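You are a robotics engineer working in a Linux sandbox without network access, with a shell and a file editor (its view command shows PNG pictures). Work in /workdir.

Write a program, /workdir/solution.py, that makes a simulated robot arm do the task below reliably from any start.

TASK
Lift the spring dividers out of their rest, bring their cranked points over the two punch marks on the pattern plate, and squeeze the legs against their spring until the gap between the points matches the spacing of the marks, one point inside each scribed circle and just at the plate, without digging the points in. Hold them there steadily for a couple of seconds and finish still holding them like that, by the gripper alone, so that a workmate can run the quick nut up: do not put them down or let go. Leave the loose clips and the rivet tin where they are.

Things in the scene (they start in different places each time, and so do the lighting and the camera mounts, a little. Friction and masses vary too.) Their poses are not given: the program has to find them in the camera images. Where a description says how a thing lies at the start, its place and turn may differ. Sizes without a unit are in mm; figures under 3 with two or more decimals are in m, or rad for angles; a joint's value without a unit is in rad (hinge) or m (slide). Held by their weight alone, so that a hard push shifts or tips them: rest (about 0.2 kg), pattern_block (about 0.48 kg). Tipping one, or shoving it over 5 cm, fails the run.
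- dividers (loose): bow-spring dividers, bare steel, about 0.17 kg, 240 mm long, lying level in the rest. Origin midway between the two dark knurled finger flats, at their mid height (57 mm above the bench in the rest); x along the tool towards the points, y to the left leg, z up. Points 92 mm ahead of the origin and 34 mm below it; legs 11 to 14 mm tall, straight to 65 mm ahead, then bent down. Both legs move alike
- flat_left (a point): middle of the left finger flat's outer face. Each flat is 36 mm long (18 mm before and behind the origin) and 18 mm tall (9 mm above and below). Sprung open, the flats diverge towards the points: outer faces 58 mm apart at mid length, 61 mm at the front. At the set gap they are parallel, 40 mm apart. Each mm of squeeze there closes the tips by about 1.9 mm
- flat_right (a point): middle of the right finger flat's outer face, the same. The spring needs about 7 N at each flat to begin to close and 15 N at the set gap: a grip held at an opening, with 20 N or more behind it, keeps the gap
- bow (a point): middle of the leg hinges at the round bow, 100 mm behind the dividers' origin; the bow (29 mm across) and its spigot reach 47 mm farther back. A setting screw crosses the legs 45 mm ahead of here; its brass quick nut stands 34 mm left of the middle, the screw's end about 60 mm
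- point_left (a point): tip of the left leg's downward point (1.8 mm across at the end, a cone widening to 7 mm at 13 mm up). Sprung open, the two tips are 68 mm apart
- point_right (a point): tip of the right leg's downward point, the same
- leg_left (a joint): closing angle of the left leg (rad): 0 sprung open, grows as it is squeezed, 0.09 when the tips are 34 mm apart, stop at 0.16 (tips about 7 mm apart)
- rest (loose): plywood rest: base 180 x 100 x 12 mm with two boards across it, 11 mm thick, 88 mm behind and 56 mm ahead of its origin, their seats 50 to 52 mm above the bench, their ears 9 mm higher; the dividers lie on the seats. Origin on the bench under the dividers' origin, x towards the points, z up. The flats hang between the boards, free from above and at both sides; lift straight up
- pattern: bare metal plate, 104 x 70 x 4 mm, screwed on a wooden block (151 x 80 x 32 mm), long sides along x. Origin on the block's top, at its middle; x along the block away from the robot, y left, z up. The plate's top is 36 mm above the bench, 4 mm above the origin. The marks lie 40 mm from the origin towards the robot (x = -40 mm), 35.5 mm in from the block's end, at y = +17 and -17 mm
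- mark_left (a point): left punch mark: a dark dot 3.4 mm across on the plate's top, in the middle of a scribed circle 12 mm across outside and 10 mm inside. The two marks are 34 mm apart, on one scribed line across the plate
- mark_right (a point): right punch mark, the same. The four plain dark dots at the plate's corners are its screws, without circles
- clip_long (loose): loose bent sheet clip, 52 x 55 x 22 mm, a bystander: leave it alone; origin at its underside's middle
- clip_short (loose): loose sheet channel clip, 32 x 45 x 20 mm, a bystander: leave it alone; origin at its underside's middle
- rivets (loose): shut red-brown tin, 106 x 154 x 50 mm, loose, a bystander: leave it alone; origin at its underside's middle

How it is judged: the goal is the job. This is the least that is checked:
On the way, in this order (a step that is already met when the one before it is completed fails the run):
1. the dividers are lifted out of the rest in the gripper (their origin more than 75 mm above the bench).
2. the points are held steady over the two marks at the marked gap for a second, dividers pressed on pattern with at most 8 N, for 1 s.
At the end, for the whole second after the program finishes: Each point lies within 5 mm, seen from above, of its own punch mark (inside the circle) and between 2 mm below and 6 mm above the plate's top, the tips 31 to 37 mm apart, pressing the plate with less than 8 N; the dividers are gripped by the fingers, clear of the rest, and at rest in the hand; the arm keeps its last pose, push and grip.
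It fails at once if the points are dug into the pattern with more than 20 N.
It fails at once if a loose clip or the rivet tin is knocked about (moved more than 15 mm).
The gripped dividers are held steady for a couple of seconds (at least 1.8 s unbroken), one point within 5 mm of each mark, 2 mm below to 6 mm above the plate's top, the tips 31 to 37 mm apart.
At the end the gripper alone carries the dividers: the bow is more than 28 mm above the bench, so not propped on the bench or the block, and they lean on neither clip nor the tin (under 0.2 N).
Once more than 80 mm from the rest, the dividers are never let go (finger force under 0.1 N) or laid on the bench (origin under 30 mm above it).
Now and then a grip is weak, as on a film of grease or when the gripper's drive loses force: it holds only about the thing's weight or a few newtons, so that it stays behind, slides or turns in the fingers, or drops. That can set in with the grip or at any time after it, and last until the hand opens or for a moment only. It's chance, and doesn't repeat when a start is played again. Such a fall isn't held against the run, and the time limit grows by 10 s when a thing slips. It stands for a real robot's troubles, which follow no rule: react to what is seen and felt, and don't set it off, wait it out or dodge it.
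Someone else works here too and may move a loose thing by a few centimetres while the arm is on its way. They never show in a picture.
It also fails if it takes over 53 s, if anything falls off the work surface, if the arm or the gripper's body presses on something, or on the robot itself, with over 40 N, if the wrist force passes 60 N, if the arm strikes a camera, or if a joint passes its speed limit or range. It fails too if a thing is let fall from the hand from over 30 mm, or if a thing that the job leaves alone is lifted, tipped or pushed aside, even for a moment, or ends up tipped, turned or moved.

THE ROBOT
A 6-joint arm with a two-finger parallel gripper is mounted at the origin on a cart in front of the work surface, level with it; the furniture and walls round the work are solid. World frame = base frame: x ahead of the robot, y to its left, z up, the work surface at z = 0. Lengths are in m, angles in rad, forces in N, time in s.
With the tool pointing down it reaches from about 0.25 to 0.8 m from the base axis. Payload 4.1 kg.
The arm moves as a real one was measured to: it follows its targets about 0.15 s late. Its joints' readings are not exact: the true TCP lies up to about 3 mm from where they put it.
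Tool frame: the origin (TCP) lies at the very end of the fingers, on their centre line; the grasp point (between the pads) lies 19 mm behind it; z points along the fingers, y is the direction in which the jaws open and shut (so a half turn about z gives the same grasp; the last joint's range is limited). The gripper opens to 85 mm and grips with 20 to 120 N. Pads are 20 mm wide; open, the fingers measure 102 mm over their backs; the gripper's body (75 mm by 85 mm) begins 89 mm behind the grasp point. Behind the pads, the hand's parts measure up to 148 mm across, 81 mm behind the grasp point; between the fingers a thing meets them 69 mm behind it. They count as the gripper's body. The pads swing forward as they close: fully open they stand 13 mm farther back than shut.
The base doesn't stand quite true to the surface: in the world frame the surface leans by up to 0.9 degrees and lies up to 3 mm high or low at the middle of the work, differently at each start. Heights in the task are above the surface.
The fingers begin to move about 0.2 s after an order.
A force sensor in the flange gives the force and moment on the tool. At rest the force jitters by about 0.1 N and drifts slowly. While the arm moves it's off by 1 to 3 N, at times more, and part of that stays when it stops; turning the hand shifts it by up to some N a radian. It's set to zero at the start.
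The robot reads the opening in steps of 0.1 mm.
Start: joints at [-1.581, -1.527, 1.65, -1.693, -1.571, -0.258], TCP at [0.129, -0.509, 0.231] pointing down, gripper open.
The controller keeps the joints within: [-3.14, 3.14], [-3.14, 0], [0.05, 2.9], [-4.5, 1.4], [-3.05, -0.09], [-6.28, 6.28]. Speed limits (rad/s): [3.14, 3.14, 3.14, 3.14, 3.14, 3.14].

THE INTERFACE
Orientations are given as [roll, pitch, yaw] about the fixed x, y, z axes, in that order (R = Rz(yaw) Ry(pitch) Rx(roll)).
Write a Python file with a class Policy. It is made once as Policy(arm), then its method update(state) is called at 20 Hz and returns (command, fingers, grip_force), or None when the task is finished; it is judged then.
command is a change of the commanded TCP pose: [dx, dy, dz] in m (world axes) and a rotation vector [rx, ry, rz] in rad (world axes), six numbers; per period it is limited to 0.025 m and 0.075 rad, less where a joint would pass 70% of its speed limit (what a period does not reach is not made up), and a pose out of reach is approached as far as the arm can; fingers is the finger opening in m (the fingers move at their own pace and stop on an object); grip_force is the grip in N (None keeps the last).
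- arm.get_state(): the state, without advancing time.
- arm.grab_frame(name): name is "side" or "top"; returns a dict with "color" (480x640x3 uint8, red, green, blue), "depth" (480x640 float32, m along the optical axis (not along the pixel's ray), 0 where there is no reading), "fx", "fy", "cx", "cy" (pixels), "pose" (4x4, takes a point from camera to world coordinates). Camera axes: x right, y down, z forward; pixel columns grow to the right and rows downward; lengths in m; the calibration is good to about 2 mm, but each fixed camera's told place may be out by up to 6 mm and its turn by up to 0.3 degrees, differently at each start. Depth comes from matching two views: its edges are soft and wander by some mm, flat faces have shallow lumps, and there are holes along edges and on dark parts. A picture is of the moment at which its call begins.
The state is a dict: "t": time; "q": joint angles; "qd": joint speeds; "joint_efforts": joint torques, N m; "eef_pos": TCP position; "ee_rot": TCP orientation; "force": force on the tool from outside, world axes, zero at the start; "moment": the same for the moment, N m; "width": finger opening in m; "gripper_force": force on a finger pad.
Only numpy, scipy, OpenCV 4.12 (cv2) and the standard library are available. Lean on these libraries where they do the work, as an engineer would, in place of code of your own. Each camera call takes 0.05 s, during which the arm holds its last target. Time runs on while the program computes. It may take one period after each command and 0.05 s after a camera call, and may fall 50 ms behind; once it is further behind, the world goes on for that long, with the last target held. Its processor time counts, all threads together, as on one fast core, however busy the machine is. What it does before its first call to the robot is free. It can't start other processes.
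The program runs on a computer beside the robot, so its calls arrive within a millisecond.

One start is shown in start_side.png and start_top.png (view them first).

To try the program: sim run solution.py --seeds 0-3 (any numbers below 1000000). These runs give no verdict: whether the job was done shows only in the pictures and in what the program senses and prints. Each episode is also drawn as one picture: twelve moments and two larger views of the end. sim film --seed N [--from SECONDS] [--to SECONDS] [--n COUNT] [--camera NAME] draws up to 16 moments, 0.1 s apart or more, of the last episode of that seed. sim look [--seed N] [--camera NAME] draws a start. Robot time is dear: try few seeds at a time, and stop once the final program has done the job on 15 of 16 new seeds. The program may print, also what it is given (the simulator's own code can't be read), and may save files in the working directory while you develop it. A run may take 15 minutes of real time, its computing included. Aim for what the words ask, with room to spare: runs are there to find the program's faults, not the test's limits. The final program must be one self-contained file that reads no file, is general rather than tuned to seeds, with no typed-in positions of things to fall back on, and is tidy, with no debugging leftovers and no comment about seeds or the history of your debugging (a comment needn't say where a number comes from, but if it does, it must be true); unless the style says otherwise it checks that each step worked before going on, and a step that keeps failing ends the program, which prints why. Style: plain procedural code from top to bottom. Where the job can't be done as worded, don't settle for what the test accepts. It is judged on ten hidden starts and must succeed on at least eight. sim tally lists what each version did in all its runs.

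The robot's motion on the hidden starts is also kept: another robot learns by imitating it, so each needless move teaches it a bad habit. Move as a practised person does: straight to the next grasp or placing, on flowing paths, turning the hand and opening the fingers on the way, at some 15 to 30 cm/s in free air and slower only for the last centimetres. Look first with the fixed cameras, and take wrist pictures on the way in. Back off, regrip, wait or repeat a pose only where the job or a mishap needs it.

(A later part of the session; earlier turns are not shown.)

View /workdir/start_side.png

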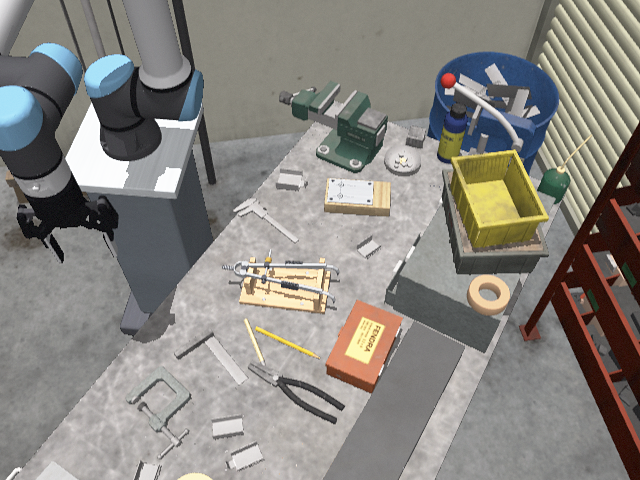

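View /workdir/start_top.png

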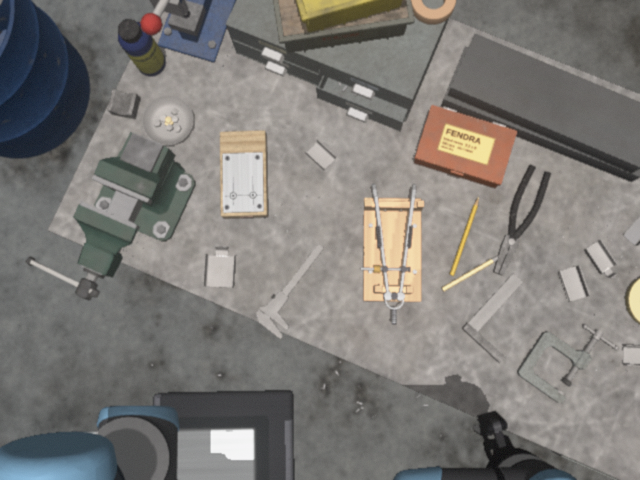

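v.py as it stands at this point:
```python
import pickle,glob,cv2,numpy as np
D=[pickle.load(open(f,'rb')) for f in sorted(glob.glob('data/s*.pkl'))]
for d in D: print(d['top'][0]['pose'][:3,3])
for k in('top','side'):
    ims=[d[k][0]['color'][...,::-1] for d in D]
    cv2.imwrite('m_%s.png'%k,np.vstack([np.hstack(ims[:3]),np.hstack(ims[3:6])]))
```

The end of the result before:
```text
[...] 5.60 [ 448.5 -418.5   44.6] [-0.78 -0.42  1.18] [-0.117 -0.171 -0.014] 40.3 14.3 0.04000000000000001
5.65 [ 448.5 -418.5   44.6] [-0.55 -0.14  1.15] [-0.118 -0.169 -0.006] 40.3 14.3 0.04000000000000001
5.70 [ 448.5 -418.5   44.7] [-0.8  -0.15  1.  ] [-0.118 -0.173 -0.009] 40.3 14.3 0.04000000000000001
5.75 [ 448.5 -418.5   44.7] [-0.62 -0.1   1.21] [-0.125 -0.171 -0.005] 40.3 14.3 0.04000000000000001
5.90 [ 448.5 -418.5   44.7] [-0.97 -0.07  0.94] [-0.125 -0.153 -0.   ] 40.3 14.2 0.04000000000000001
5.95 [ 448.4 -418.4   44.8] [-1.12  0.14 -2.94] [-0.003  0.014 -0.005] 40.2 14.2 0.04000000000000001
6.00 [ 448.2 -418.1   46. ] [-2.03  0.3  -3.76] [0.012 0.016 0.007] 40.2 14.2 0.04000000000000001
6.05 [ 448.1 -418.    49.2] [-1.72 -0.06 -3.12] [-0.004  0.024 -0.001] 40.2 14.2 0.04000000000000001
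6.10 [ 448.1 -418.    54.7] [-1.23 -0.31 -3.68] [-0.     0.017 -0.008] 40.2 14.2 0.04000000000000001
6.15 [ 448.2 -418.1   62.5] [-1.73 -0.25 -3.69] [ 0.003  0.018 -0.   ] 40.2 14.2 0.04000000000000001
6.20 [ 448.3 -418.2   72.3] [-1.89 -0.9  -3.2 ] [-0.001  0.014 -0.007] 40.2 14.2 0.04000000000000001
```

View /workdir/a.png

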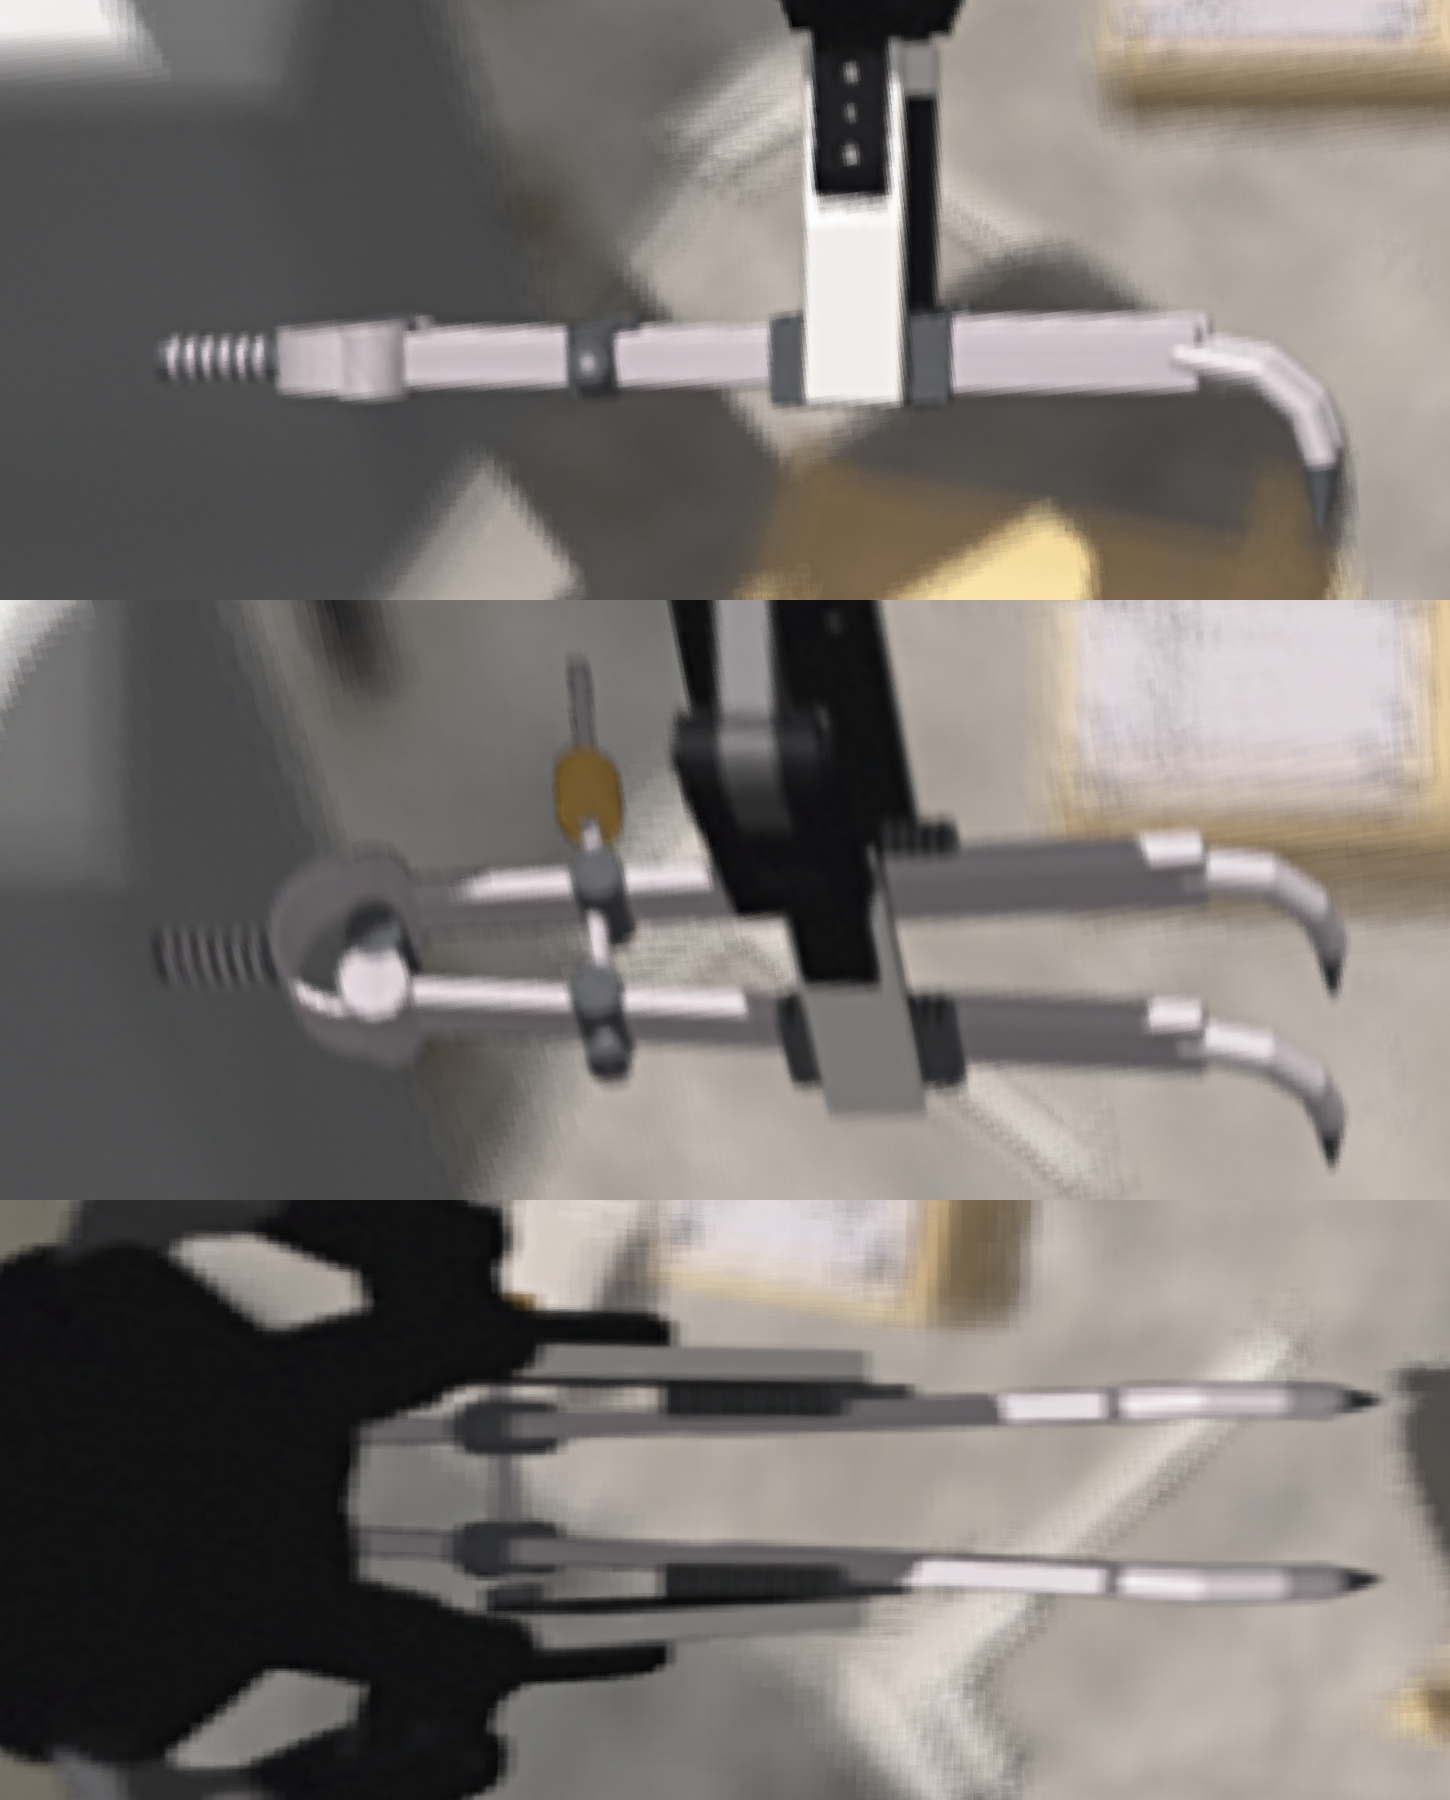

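```bash
cd /workdir; cat > vis.py <<'E'
import cv2
import numpy as np
from scipy.spatial.transform import Rotation

cv2.setNumThreads(1)

MM = 1e-3
X, Y, Z = np.eye(3)
FLATS_HEIGHT = 57 * MM      # dividers' origin above the bench, in the rest
BLOCK_HEIGHT = 32 * MM      # pattern's origin above the bench
SET_ANGLE = 0.09            # leg angle at the marked gap


# ---------------------------------------------------------------- geometry

def make_pose(position=(0, 0, 0), rotvec=(0, 0, 0)):
    pose = np.eye(4)
    pose[:3, :3] = Rotation.from_rotvec(rotvec).as_matrix()
    pose[:3, 3] = position
    return pose


def apply(pose, points):
    return points @ pose[:3, :3].T + pose[:3, 3]


def unit(v):
    return v / (np.linalg.norm(v, axis=-1, keepdims=True) + 1e-12)


def heading(pose):
    return np.arctan2(pose[1, 0], pose[0, 0])


def on_bench(bench, x, y, yaw, height):
    """Pose of a thing standing level on the bench plane z = bench . (x, y, 1)."""
    lean = make_pose((x, y, bench @ (x, y, 1) + height), (bench[1], -bench[0], 0))
    return lean @ make_pose(rotvec=yaw * Z)


def project(frame, points):
    p = apply(np.linalg.inv(frame["pose"]), points)
    return p[..., :2] / p[..., 2:] * (frame["fx"], frame["fy"]) + (frame["cx"], frame["cy"])


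def point_cloud(frame, stride=1):
    v, u = np.mgrid[:480:stride, :640:stride]
    d = frame["depth"][::stride, ::stride]
    p = np.stack([(u - frame["cx"]) / frame["fx"] * d, (v - frame["cy"]) / frame["fy"] * d, d], -1)
    return apply(frame["pose"], p[d > 0])


# ---------------------------------------------------------------- outlines
# An outline is an array of edge samples (x, y, z, tangent x, y, z) in mm, in the thing's own
# frame. `view` is the direction from the thing to the camera in that frame.

def line(a, b, spacing=3.0):
    a, b = np.array(a, float), np.array(b, float)
    n = max(1, round(np.linalg.norm(b - a) / spacing))
    s = (np.arange(n)[:, None] + 0.5) / n
    return np.hstack([a + s * (b - a), np.tile(unit(b - a), (n, 1))])


def arc(centre, u, v, radius, n, span=np.pi):
    """Samples of a circle in the plane of u and v, within `span` either side of u."""
    a = ((np.arange(n)[:, None] + 0.5) / n * 2 - 1) * span
    return np.hstack([centre + radius * (np.cos(a) * u + np.sin(a) * v), np.cos(a) * v - np.sin(a) * u])


def rod(a, b, radius_a, radius_b, view, spacing=3.0):
    a, b = np.array(a, float), np.array(b, float)
    side = unit(np.cross(b - a, view))
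    return np.vstack([line(a + s * radius_a * side, b + s * radius_b * side, spacing) for s in (1, -1)])


def drum(a, b, radius, view):
    """A short cylinder: its two sides and the outer half of each end."""
    a, b = np.array(a, float), np.array(b, float)
    side = unit(np.cross(b - a, view))
    out = unit(np.cross(view, side)) * -1
    across = unit(np.cross(b - a, side))
    across *= np.sign(across @ out) * np.sign(out @ (b - a))
    return np.vstack([rod(a, b, radius, radius, view), arc(b, across, side, radius, 5, np.pi / 2),
                      arc(a, -across, side, radius, 5, np.pi / 2)])


def bar(a, b, half_width, half_height, view, spacing):
    """The three long edges of a level bar that face the camera."""
    a, b = np.array(a, float), np.array(b, float)
    side = unit(np.cross(Z, b - a))
    side *= half_width * np.sign(side @ view)
    up = Z * half_height * np.sign(view[2])
    return np.vstack([line(a + c, b + c, spacing) for c in (up - side, up + side, side - up)])


def rectangle(x0, x1, half_width, z, spacing):
    c = [(x0, -half_width, z), (x1, -half_width, z), (x1, half_width, z), (x0, half_width, z)]
    return np.vstack([line(c[i - 1], c[i], spacing) for i in range(4)])


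def dividers_outline(view, angle=0.0):
    parts = [rod((-146, 0, 0), (-122, 0, 0), 4.3, 4.3, view),
             arc((-146, 0, 0), Y, Z, 4.3, 4),
             arc((-105, 0, 6), -X, Y, 15.5, 10, 1.3),
             drum((-55, 23.5, 0), (-55, 34.5, 0), 6.3, view),
             rod((-55, 41, 0), (-55, 56, 0), 2, 2, view)]
    for s in (1, -1):
        # Each leg is drawn at the set gap, then swung out about its hinge.
        def leg(x, z=0):
            return np.array([x, s * (10.5 + (x + 100) * 6.5 / 192), z])
        near = np.sign(view[1])
        edges = [drum(leg(-100, -7.5), leg(-100, 7.5), 6.5, view),
                 drum(leg(-54.5, -7.5), leg(-54.5, 7.5), 4.8, view),
                 bar(leg(-91), leg(-62), 2.8, 5.8, view, 6),
                 bar(leg(-47), leg(-20), 2.8, 6.2, view, 6),
                 bar(leg(20), leg(66), 2.8, 7, view, 5),
                 rod(leg(69), leg(81, -1), 3.5, 3.5, view),
                 rod(leg(81, -1), leg(90.3, -11), 3.5, 3.5, view),
                 rod(leg(90.3, -11), leg(92, -21), 3.5, 3.5, view),
                 rod(leg(92, -21), leg(92, -32), 3.5, 1.3, view)]
        for x in (-18, 18):
            edges.append(line((x, s * 14, 9), (x, s * 20, 9)))
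            if s == near and abs(view[1]) > 0.3:
                edges.append(line((x, s * 20, -9), (x, s * 20, 9)))
        if angle == 0:
            edges.append(bar((-18, s * 17, 0), (18, s * 17, 0), 3, 9, view, 5))
        edges = np.vstack(edges)
        swing = make_pose(rotvec=s * (SET_ANGLE - angle) * Z)[:3, :3]
        parts.append(np.hstack([(edges[:, :3] - leg(-100)) @ swing.T + leg(-100), edges[:, 3:] @ swing.T]))
    return np.vstack(parts)


def held_outline(view):
    return dividers_outline(view, SET_ANGLE)


def rest_outline(view):
    """The base board and the front board's seat, in the frame of the dividers lying in the rest."""
    return np.vstack([rectangle(-110, 70, 50, -45, 6), rectangle(50.5, 61.5, 36, -7, 6)])


def pattern_outline(view):
    screws = [arc((x, s * y, 4), X, Y, 3.7, 16) for x, y in ((-60, 28), (26, 26)) for s in (1, -1)]
    return np.vstack([rectangle(-69, 35, 35, 4, 7), rectangle(-75.5, 75.5, 40, 0, 9), *screws])


# ---------------------------------------------------------------- fitting outlines to pictures

ZOOM = 2


def edge_picture(frame, centre, reach):
    """Brightness and colour gradients round a world point, evened out for light and shade."""
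    half = reach * frame["fx"] / np.linalg.norm(centre - frame["pose"][:3, 3])
    middle = project(frame, centre)
    u0, v0 = np.clip(middle - half, 0, (624, 464)).astype(int)
    u1, v1 = np.clip(middle + half, (u0 + 16, v0 + 16), (640, 480)).astype(int)
    rgb = frame["color"][v0:v1, u0:u1].astype(np.float32) + 20
    planes = cv2.merge([np.log(rgb[..., 1]), 1.5 * np.log(rgb[..., 0] / rgb[..., 2])])
    planes = cv2.resize(planes, None, fx=ZOOM, fy=ZOOM, interpolation=cv2.INTER_LINEAR)
    g = cv2.merge([cv2.Sobel(planes, -1, 1, 0), cv2.Sobel(planes, -1, 0, 1)])
    energy = cv2.GaussianBlur(cv2.transform(g * g, np.ones((1, 4))), (0, 0), 2.0)
    return {**frame, "gradient": g / np.sqrt(energy + 0.05)[..., None], "corner": np.array([u0, v0])}


def sample_outline(picture, outline, pose):
    """An outline's points in metres and, for each, the direction across the edge in the picture."""
    edges = outline(unit(apply(np.linalg.inv(pose), picture["pose"][:3, 3]))) * MM
    along = unit(project(picture, apply(pose, edges[:, :3] + edges[:, 3:]))
                 - project(picture, apply(pose, edges[:, :3])))
    return edges[:, :3], np.stack([-along[:, 1], along[:, 0]], -1).astype(np.float32)


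def pixels(picture, points):
    return ((project(picture, points) - picture["corner"] + 0.5) * ZOOM - 0.5).astype(np.float32)


def agreement(g, nx, ny):
    """Gradient across an edge less the gradient along it: about 1 on the edge, 0 on clutter."""
    a, b, c, d = cv2.split(g)
    return cv2.magnitude(a * nx + c * ny, b * nx + d * ny) - cv2.magnitude(c * nx - a * ny, d * nx - b * ny)


def refine(sightings, outline, pose, freedoms, step):
    """Pattern search for the pose that best lays the outline on the pictures' edges.

    sightings: (picture, carrier) pairs; the thing stood at carrier @ pose in that picture.
    freedoms: which of the thing's own x, y, z, roll, pitch, yaw (0 to 5) may change.
    Returns the pose and its mean agreement.
    """
    samples = [sample_outline(picture, outline, carrier @ pose) for picture, carrier in sightings]
    span = (-2, -1, 0, 1, 2) if len(freedoms) <= 3 else (-1, 0, 1)
    moves = np.zeros((len(span) ** len(freedoms), 6))
    moves[:, freedoms] = np.stack(np.meshgrid(*[span] * len(freedoms)), -1).reshape(-1, len(freedoms))
    while True:
        trials = np.tile(np.eye(4), (len(moves), 1, 1))
        trials[:, :3, :3] = Rotation.from_rotvec(moves[:, 3:] * step / (0.04, 0.1, 0.1)).as_matrix()
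        trials[:, :3, 3] = moves[:, :3] * step
        trials = pose @ trials
        scores = 0
        for (picture, carrier), (points, normals) in zip(sightings, samples):
            placed = carrier @ trials
            uv = pixels(picture, points @ placed[:, :3, :3].transpose(0, 2, 1) + placed[:, None, :3, 3])
            scores += agreement(cv2.remap(picture["gradient"], uv, None, cv2.INTER_LINEAR), *normals.T).mean(1)
        pose = trials[scores.argmax()]
        step *= 0.4 if len(span) == 5 else 0.7
        if step < 0.2 * MM:
            return pose, scores.max() / len(sightings)


def sweep(picture, outline, guesses, slide, reach):
    """Slides the outline over the picture from each guessed pose, up to `reach` either way.

    slide: the two world directions the thing may move in. Returns the best pose of each guess,
    best first.
    """
    r = int(reach * picture["fx"] / np.linalg.norm(guesses[0][:3, 3] - picture["pose"][:3, 3]))
    turns = np.arange(8, dtype=np.float32) * np.float32(np.pi / 8)
    maps = [agreement(picture["gradient"], np.cos(a), np.sin(a)) for a in turns]
    maps = np.array([cv2.dilate(m, np.ones((3, 3)))[::ZOOM, ::ZOOM] for m in maps])
    windows = np.lib.stride_tricks.sliding_window_view(np.pad(maps, ((0, 0), (r, r), (r, r))),
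                                                       (2 * r + 1, 2 * r + 1), (1, 2))
    found = []
    edges = outline(unit(apply(np.linalg.inv(guesses[len(guesses) // 2]), picture["pose"][:3, 3])))
    for guess in guesses:
        points, normals = sample_outline(picture, lambda view: edges, guess)
        u, v = np.clip(np.round(pixels(picture, apply(guess, points)) / ZOOM).astype(int),
                       0, np.array(maps.shape[:0:-1]) - 1).T
        bins = np.round(np.arctan2(normals[:, 1], normals[:, 0]) * 8 / np.pi).astype(int) % 8
        _, score, _, shift = cv2.minMaxLoc(windows[bins, v, u].mean(0))
        origin = guess[:3, 3]
        per_mm = project(picture, origin + np.array(slide) * MM) - project(picture, origin)
        found.append((score, make_pose(np.linalg.solve(per_mm.T, np.array(shift) - r) @ slide * MM) @ guess))
    return [pose for _, pose in sorted(found, key=lambda item: -item[0])]


def relocate(frame, outline, pose, reach, turn):
    """Finds a thing that stands on the bench within `reach` and `turn` of a pose."""
    picture = edge_picture(frame, pose[:3, 3], 0.15 + reach)
    guesses = [pose @ make_pose(rotvec=a * Z) for a in np.linspace(-turn, turn, 2 * round(turn / 0.03) + 1)]
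    best = sweep(picture, outline, guesses, pose[:3, :2].T, reach)[0]
    return refine([(picture, np.eye(4))], outline, best, [0, 1, 5], 1.2 * MM)


# ---------------------------------------------------------------- first look

def fit_bench(frame):
    """The bench plane (a, b, c), z = a x + b y + c, as this camera sees it."""
    p = point_cloud(frame, 4)
    p = p[(abs(p[:, 2]) < 0.025) & (abs(np.hypot(p[:, 0], p[:, 1]) - 0.6) < 0.25)]
    rows = np.c_[p[:, :2], np.ones(len(p))]
    keep = np.ones(len(p), bool)
    for tolerance in (12, 7, 5, 4, 4):
        plane = np.linalg.lstsq(rows[keep], p[keep, 2], rcond=None)[0]
        keep = abs(rows @ plane - p[:, 2]) < tolerance * MM
    return plane


def block_relief(x, y):
    """Heights above the bench (mm) round the pattern block, and where they count."""
    return 35.0 * ((abs(x) < 76) & (abs(y) < 41)), (abs(x) < 92) & (abs(y) < 57)


def rest_relief(x, y):
    """The same for the rest with the dividers in it."""
    y = abs(y)
    tall = (((abs(x - 56) < 6) & (y < 48)) | ((abs(x + 88) < 6) & (y < 32)) | ((abs(x + 120) < 27) & (y < 6))
            | ((abs(x + 8) < 92) & (abs(y - 23.5 - x / 8) < 5)))
    return np.where(tall, 52.0, 12.0 * ((abs(x + 20) < 90) & (y < 50))), (abs(x + 25) < 125) & (y < 60)


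def find_by_relief(frame, bench, relief, height, yaws):
    """Rough pose of a thing, from matching its relief to the height map of the arm's reach."""
    cell, corner = 5 * MM, np.array([0.05, -0.85])
    p = point_cloud(frame, 2)
    index = np.round((p[:, :2] - corner) / cell).astype(int)
    inside = ((index >= 0) & (index < (180, 256))).all(1)
    heights = np.zeros((180, 256), np.float32)
    heights[tuple(index[inside].T)] = np.clip(p[:, 2] - p[:, :2] @ bench[:2] - bench[2], 0, 0.08)[inside] / MM
    a, b = np.mgrid[-32:33, -32:33] * cell / MM
    best = (np.inf,)
    for yaw in yaws:
        shape, mask = relief(a * np.cos(yaw) + b * np.sin(yaw), b * np.cos(yaw) - a * np.sin(yaw))
        shape = cv2.GaussianBlur(shape.astype(np.float32), (0, 0), 0.7)
        misfit, _, place, _ = cv2.minMaxLoc(cv2.matchTemplate(heights, shape, cv2.TM_SQDIFF, mask=mask.astype(np.float32)))
        best = min(best, (misfit / mask.sum(), place[1], place[0], yaw))
    return on_bench(bench, *(corner + (np.array(best[1:3]) + 32) * cell), best[3], height)
E
cat > t1.py <<'E'
from vis import *
import pickle,glob,time
def draw(f,outline,pose,s=6,h=65):
    pic={**f};pts,n=sample_outline(pic,outline,pose);c=project(f,pose[:3,3]).astype(int)-[h+10,h*2//3]
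    im=cv2.resize(np.pad(f['color'],((99,99),(99,99),(0,0)))[c[1]+99:c[1]+99+h*4//3,c[0]+99:c[0]+99+2*h,::-1],None,fx=s,fy=s,interpolation=cv2.INTER_CUBIC)
    for q in (project(f,apply(pose,pts))-c+.5)*s-.5: cv2.circle(im,tuple(np.round(q).astype(int)),1,(0,0,255),-1)
    return im
def fm(T): return '%.1f %.1f %.2f'%(T[0,3]*1e3,T[1,3]*1e3,np.degrees(heading(T)))
if __name__=='__main__':
  D=[pickle.load(open(f,'rb')) for f in sorted(glob.glob('data/s*.pkl'))];rows=[]
  for d in D:
    top,side=d['top'][0],d['side'][0];t0=time.process_time()
    bt,bs=fit_bench(top),fit_bench(side);t1=time.process_time()
    r=[];ys=np.arange(-1.5,1.51,.1)
    for rel,h,ol in((rest_relief,FLATS_HEIGHT,dividers_outline),(block_relief,BLOCK_HEIGHT,pattern_outline)):
        t2=time.process_time();g=find_by_relief(top,bt,rel,h,ys);t3=time.process_time()
        a,sa=relocate(top,ol,g,.015,.12);t4=time.process_time()
        b,sb=relocate(side,ol,on_bench(bs,*a[:2,3],heading(a),h),.05,.18);t5=time.process_time()
        print(fm(g),'|',fm(a),'%.2f'%sa,'|',fm(b),'%.2f'%sb,'| d',((b-a)[:3,3]*1e3).round(1),np.round([t1-t0,t3-t2,t4-t3,t5-t4],3))
        r+=[draw(top,ol,a,5,90)[:430,:][:, :900] if 0 else cv2.resize(draw(top,ol,a,5,96),(520,344)),cv2.resize(draw(side,ol,b),(520,344))]
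    rows.append(np.hstack(r))
  cv2.imwrite('a.png',np.vstack(rows[:4]))
E
OMP_NUM_THREADS=1 python3 t1.py
```

View /workdir/a.png

```text
400.0 -345.0 -22.92 | 398.4 -345.0 -20.79 0.69 | 404.3 -355.0 -21.20 0.63 | d [  6.  -10.    1.1] [0.015 0.172 0.073 0.077]
605.0 -240.0 11.46 | 599.9 -240.6 10.02 1.08 | 605.9 -251.5 9.74 0.99 | d [  6.1 -10.8   0.8] [0.015 0.187 0.045 0.036]
450.0 -420.0 -11.46 | 448.8 -419.6 -12.15 0.61 | 453.4 -418.1 -12.42 0.62 | d [ 4.6  1.5 -5.6] [0.01  0.167 0.065 0.081]
540.0 -185.0 5.73 | 534.8 -184.3 -0.46 1.07 | 539.8 -183.6 -0.73 0.95 | d [ 5.   0.7 -5.4] [0.01  0.183 0.04  0.04 ]
445.0 -365.0 -17.19 | 445.4 -366.8 -17.60 0.70 | 445.1 -362.0 -17.60 0.63 | d [-0.3  4.8 -3.2] [0.01  0.156 0.058 0.06 ]
620.0 -155.0 -17.19 | 617.0 -154.6 -14.78 1.06 | 615.6 -149.6 -14.51 0.97 | d [-1.4  5.  -1.9] [0.01  0.163 0.031 0.026]
480.0 -380.0 11.46 | 477.2 -377.1 10.43 0.67 | 471.6 -376.8 10.15 0.69 | d [-5.7  0.2 -4.6] [0.01  0.171 0.058 0.067]
585.0 -175.0 -17.19 | 581.9 -179.1 -17.05 1.07 | 575.4 -177.8 -16.77 0.97 | d [-6.5  1.3 -4.6] [0.01  0.16  0.042 0.041]
435.0 -400.0 -34.38 | 431.7 -397.4 -33.07 0.72 | 431.4 -400.4 -33.07 0.64 | d [-0.3 -3.  10.4] [0.008 0.179 0.058 0.069]
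570.0 -170.0 -11.46 | 570.7 -168.4 -9.05 1.08 | 568.3 -171.6 -8.78 0.96 | d [-2.4 -3.2 11.6] [0.008 0.138 0.036 0.033]
395.0 -390.0 -11.46 | 391.7 -387.3 -13.59 0.63 | 394.8 -392.6 -13.87 0.62 | d [ 3.1 -5.3  5.9] [0.008 0.172 0.065 0.079]
620.0 -200.0 -11.46 | 617.5 -202.2 -15.04 1.09 | 619.2 -206.5 -14.76 0.93 | d [ 1.6 -4.2  6.8] [0.008 0.172 0.037 0.045]
```

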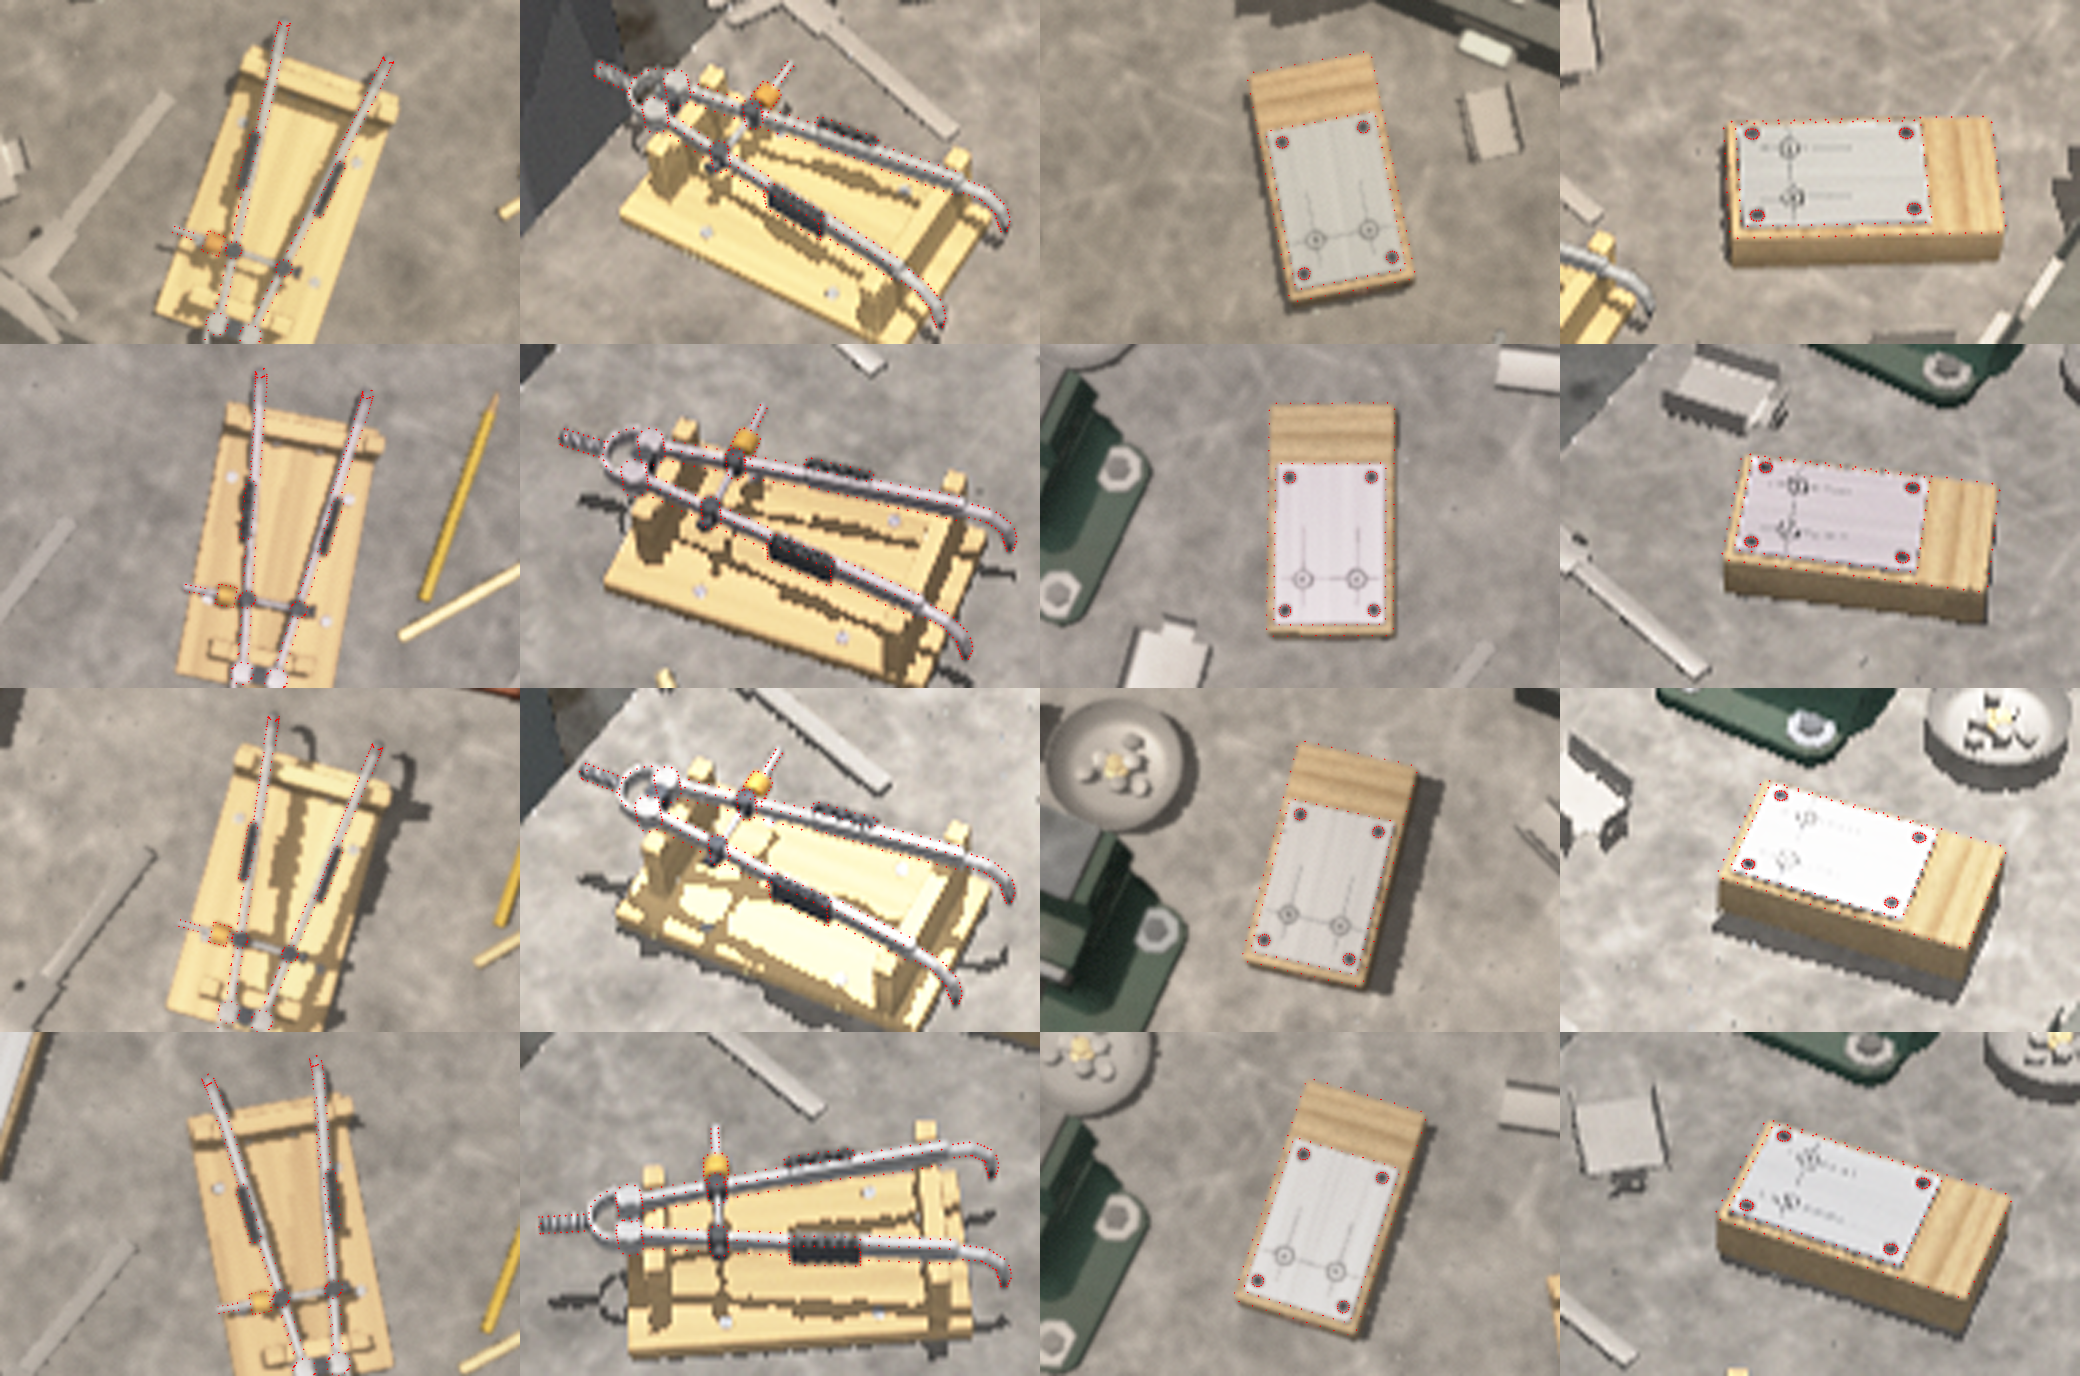

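```bash
cd /workdir; cat > t2.py <<'E'
from t1 import *
def hand(s):
    T=np.eye(4);T[:3,:3]=Rotation.from_euler('xyz',s['ee_rot']).as_matrix()@np.diag([1,-1,-1]);T[:3,3]=s['eef_pos'];return T
ims=[]
for fn in sorted(glob.glob('log/[pg]_*.pkl')):
    L=pickle.load(open(fn,'rb'));print(fn);H0=make_pose((0,0,.017));seen={}
    for tag,k,s,f in L['fr']:
        if k!='side' or tag in('start',):continue
        if f['color'].ndim<3:f['color']=cv2.imdecode(f['color'],1)
        seen[tag]=seen.get(tag,0)+1
        if seen[tag]>4:continue
        if tag in('above','down'):
            b=fit_bench(f);a,sc=relocate(f,dividers_outline,on_bench(b,*L['d'],.057),.05,.18);print(tag,fm(a),'%.2f'%sc);continue
        t0=time.process_time()
        C=hand(s);pic=edge_picture(f,apply(C,np.array([-.025,0,.017])),.17)
        g=sweep(pic,held_outline,[C@H0@make_pose(rotvec=a*Y) for a in np.arange(-.36,.37,.04)],C[:3,:2].T,.02)[0]
        t1=time.process_time()
        H,sc=refine([(pic,C)],held_outline,np.linalg.inv(C)@g,[0,1,4],.0012);t2=time.process_time()
        gs=[refine([(pic,C)],lambda v:dividers_outline(v,a),H,[0,1,4],.0004)[1] for a in .09-np.arange(-3,7)/384]
        e=''
        if tag in('hover','touch','off'):
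            b=fit_bench(f);a,sp=relocate(f,pattern_outline,on_bench(b,*L['p'],.032),.05,.18);e=fm(a)+' %.2f'%sp
        print(tag,(H[:3,3]*1e3).round(1),np.degrees(Rotation.from_matrix(H[:3,:3]).as_rotvec()[1]).round(2),'%.2f'%sc,'gap',31+np.argmax(gs),np.round([t1-t0,t2-t1],3),e)
        if tag in('grip','mid','hover','off') or (seen[tag]==1 and tag in('prof','norm','front')):ims.append(cv2.resize(draw(f,held_outline,C@H,h=65 if tag not in('prof','norm','front') else 99),(520,344)))
cv2.imwrite('a.png',np.vstack([np.hstack(ims[i:i+4]) for i in range(0,16,4)]))
E
OMP_NUM_THREADS=1 python3 t2.py
```

View /workdir/a.png

```text
log/g_0.448.pkl
above 453.1 -417.9 -12.28 0.49
down 453.1 -417.9 -12.55 0.43
grip [ 5.4 -8.3 17. ] -0.0 0.40 gap 35 [0.034 0.015] 
prof [  23.9 -175.1   17. ] 0.69 0.15 gap 39 [0.065 0.021] 
prof [  23.7 -169.5   17. ] -0.96 0.18 gap 33 [0.047 0.011] 
prof [  33.8 -213.5   17. ] -1.38 0.15 gap 32 [0.054 0.011] 
prof [  25.5 -195.    17. ] -0.0 0.13 gap 39 [0.072 0.016] 
norm [ 4.4 -9.9 17. ] -0.0 0.44 gap 36 [0.054 0.016] 
norm [ 4.  -9.7 17. ] 0.14 0.43 gap 36 [0.06  0.015] 
norm [ 3.9 -9.7 17. ] 0.14 0.43 gap 36 [0.057 0.016] 
norm [  4.  -10.1  17. ] -0.0 0.44 gap 36 [0.038 0.01 ] 
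front [11.9  2.3 17. ] -0.83 0.41 gap 35 [0.056 0.016] 
front [12.2  2.3 17. ] -1.93 0.42 gap 35 [0.031 0.01 ] 
front [11.7  2.3 17. ] -1.93 0.45 gap 35 [0.044 0.016] 
front [11.2  2.3 17. ] -2.57 0.45 gap 35 [0.059 0.017] 
log/p_0.398.pkl
above 404.8 -354.8 -21.40 0.55
down 404.5 -354.7 -21.40 0.40
grip [10.4 -4.4 17. ] 2.02 0.36 gap 37 [0.036 0.018] 
lift [11.2 -5.8 17. ] 2.29 0.40 gap 36 [0.038 0.016] 
mid [ 9.3 -7.4 17. ] 2.29 0.46 gap 36 [0.031 0.018] 
hover [ 7.7 -8.  17. ] 1.33 0.54 gap 35 [0.03  0.016] 605.9 -251.5 9.87 0.84
touch [ 7.7 -7.  17.2] -11.46 0.43 gap 35 [0.02 0.01] 605.9 -251.7 9.87 0.87
off [ 7.7 -7.  17.2] -11.18 0.43 gap 35 [0.029 0.014] 605.9 -251.4 9.87 0.88
log/p_0.444.pkl
above 445.1 -361.7 -17.62 0.51
down 445.1 -361.9 -17.62 0.44
grip [-0.6  4.1 17. ] -0.28 0.43 gap 36 [0.022 0.01 ] 
lift [-1.   3.3 17. ] -0.0 0.51 gap 36 [0.034 0.014] 
mid [-1.1  3.3 17. ] -0.0 0.51 gap 36 [0.033 0.016] 
hover [-1.2  3.6 17. ] 0.37 0.47 gap 36 [0.034 0.017] 632.4 -158.7 -13.98 0.83
touch [-1.2  3.6 17. ] -4.86 0.46 gap 35 [0.034 0.018] 632.6 -158.0 -14.81 0.78
off [-1.2  3.6 17. ] -4.58 0.45 gap 36 [0.031 0.015] 632.5 -158.3 -15.08 0.76
log/p_0.476.pkl
above 471.5 -376.8 10.26 0.66
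down 471.5 -376.8 10.26 0.60
grip [-4.8  2.4 17. ] 0.96 0.63 gap 36 [0.036 0.017] 
lift [-5.1  2.1 17. ] 0.96 0.64 gap 37 [0.04  0.016] 
mid [-5.1  1.7 17. ] 1.6 0.52 gap 36 [0.037 0.018] 
hover [-5.9  2.2 17. ] 1.33 0.41 gap 35 [0.032 0.015] 575.7 -178.0 -16.97 0.83
touch [-4.5  1.9 16.8] -11.46 0.37 gap 37 [0.033 0.017] 575.3 -177.8 -16.97 0.82
off [-4.3  2.2 17.2] -10.36 0.37 gap 37 [0.025 0.018] 575.3 -177.6 -16.97 0.82
```

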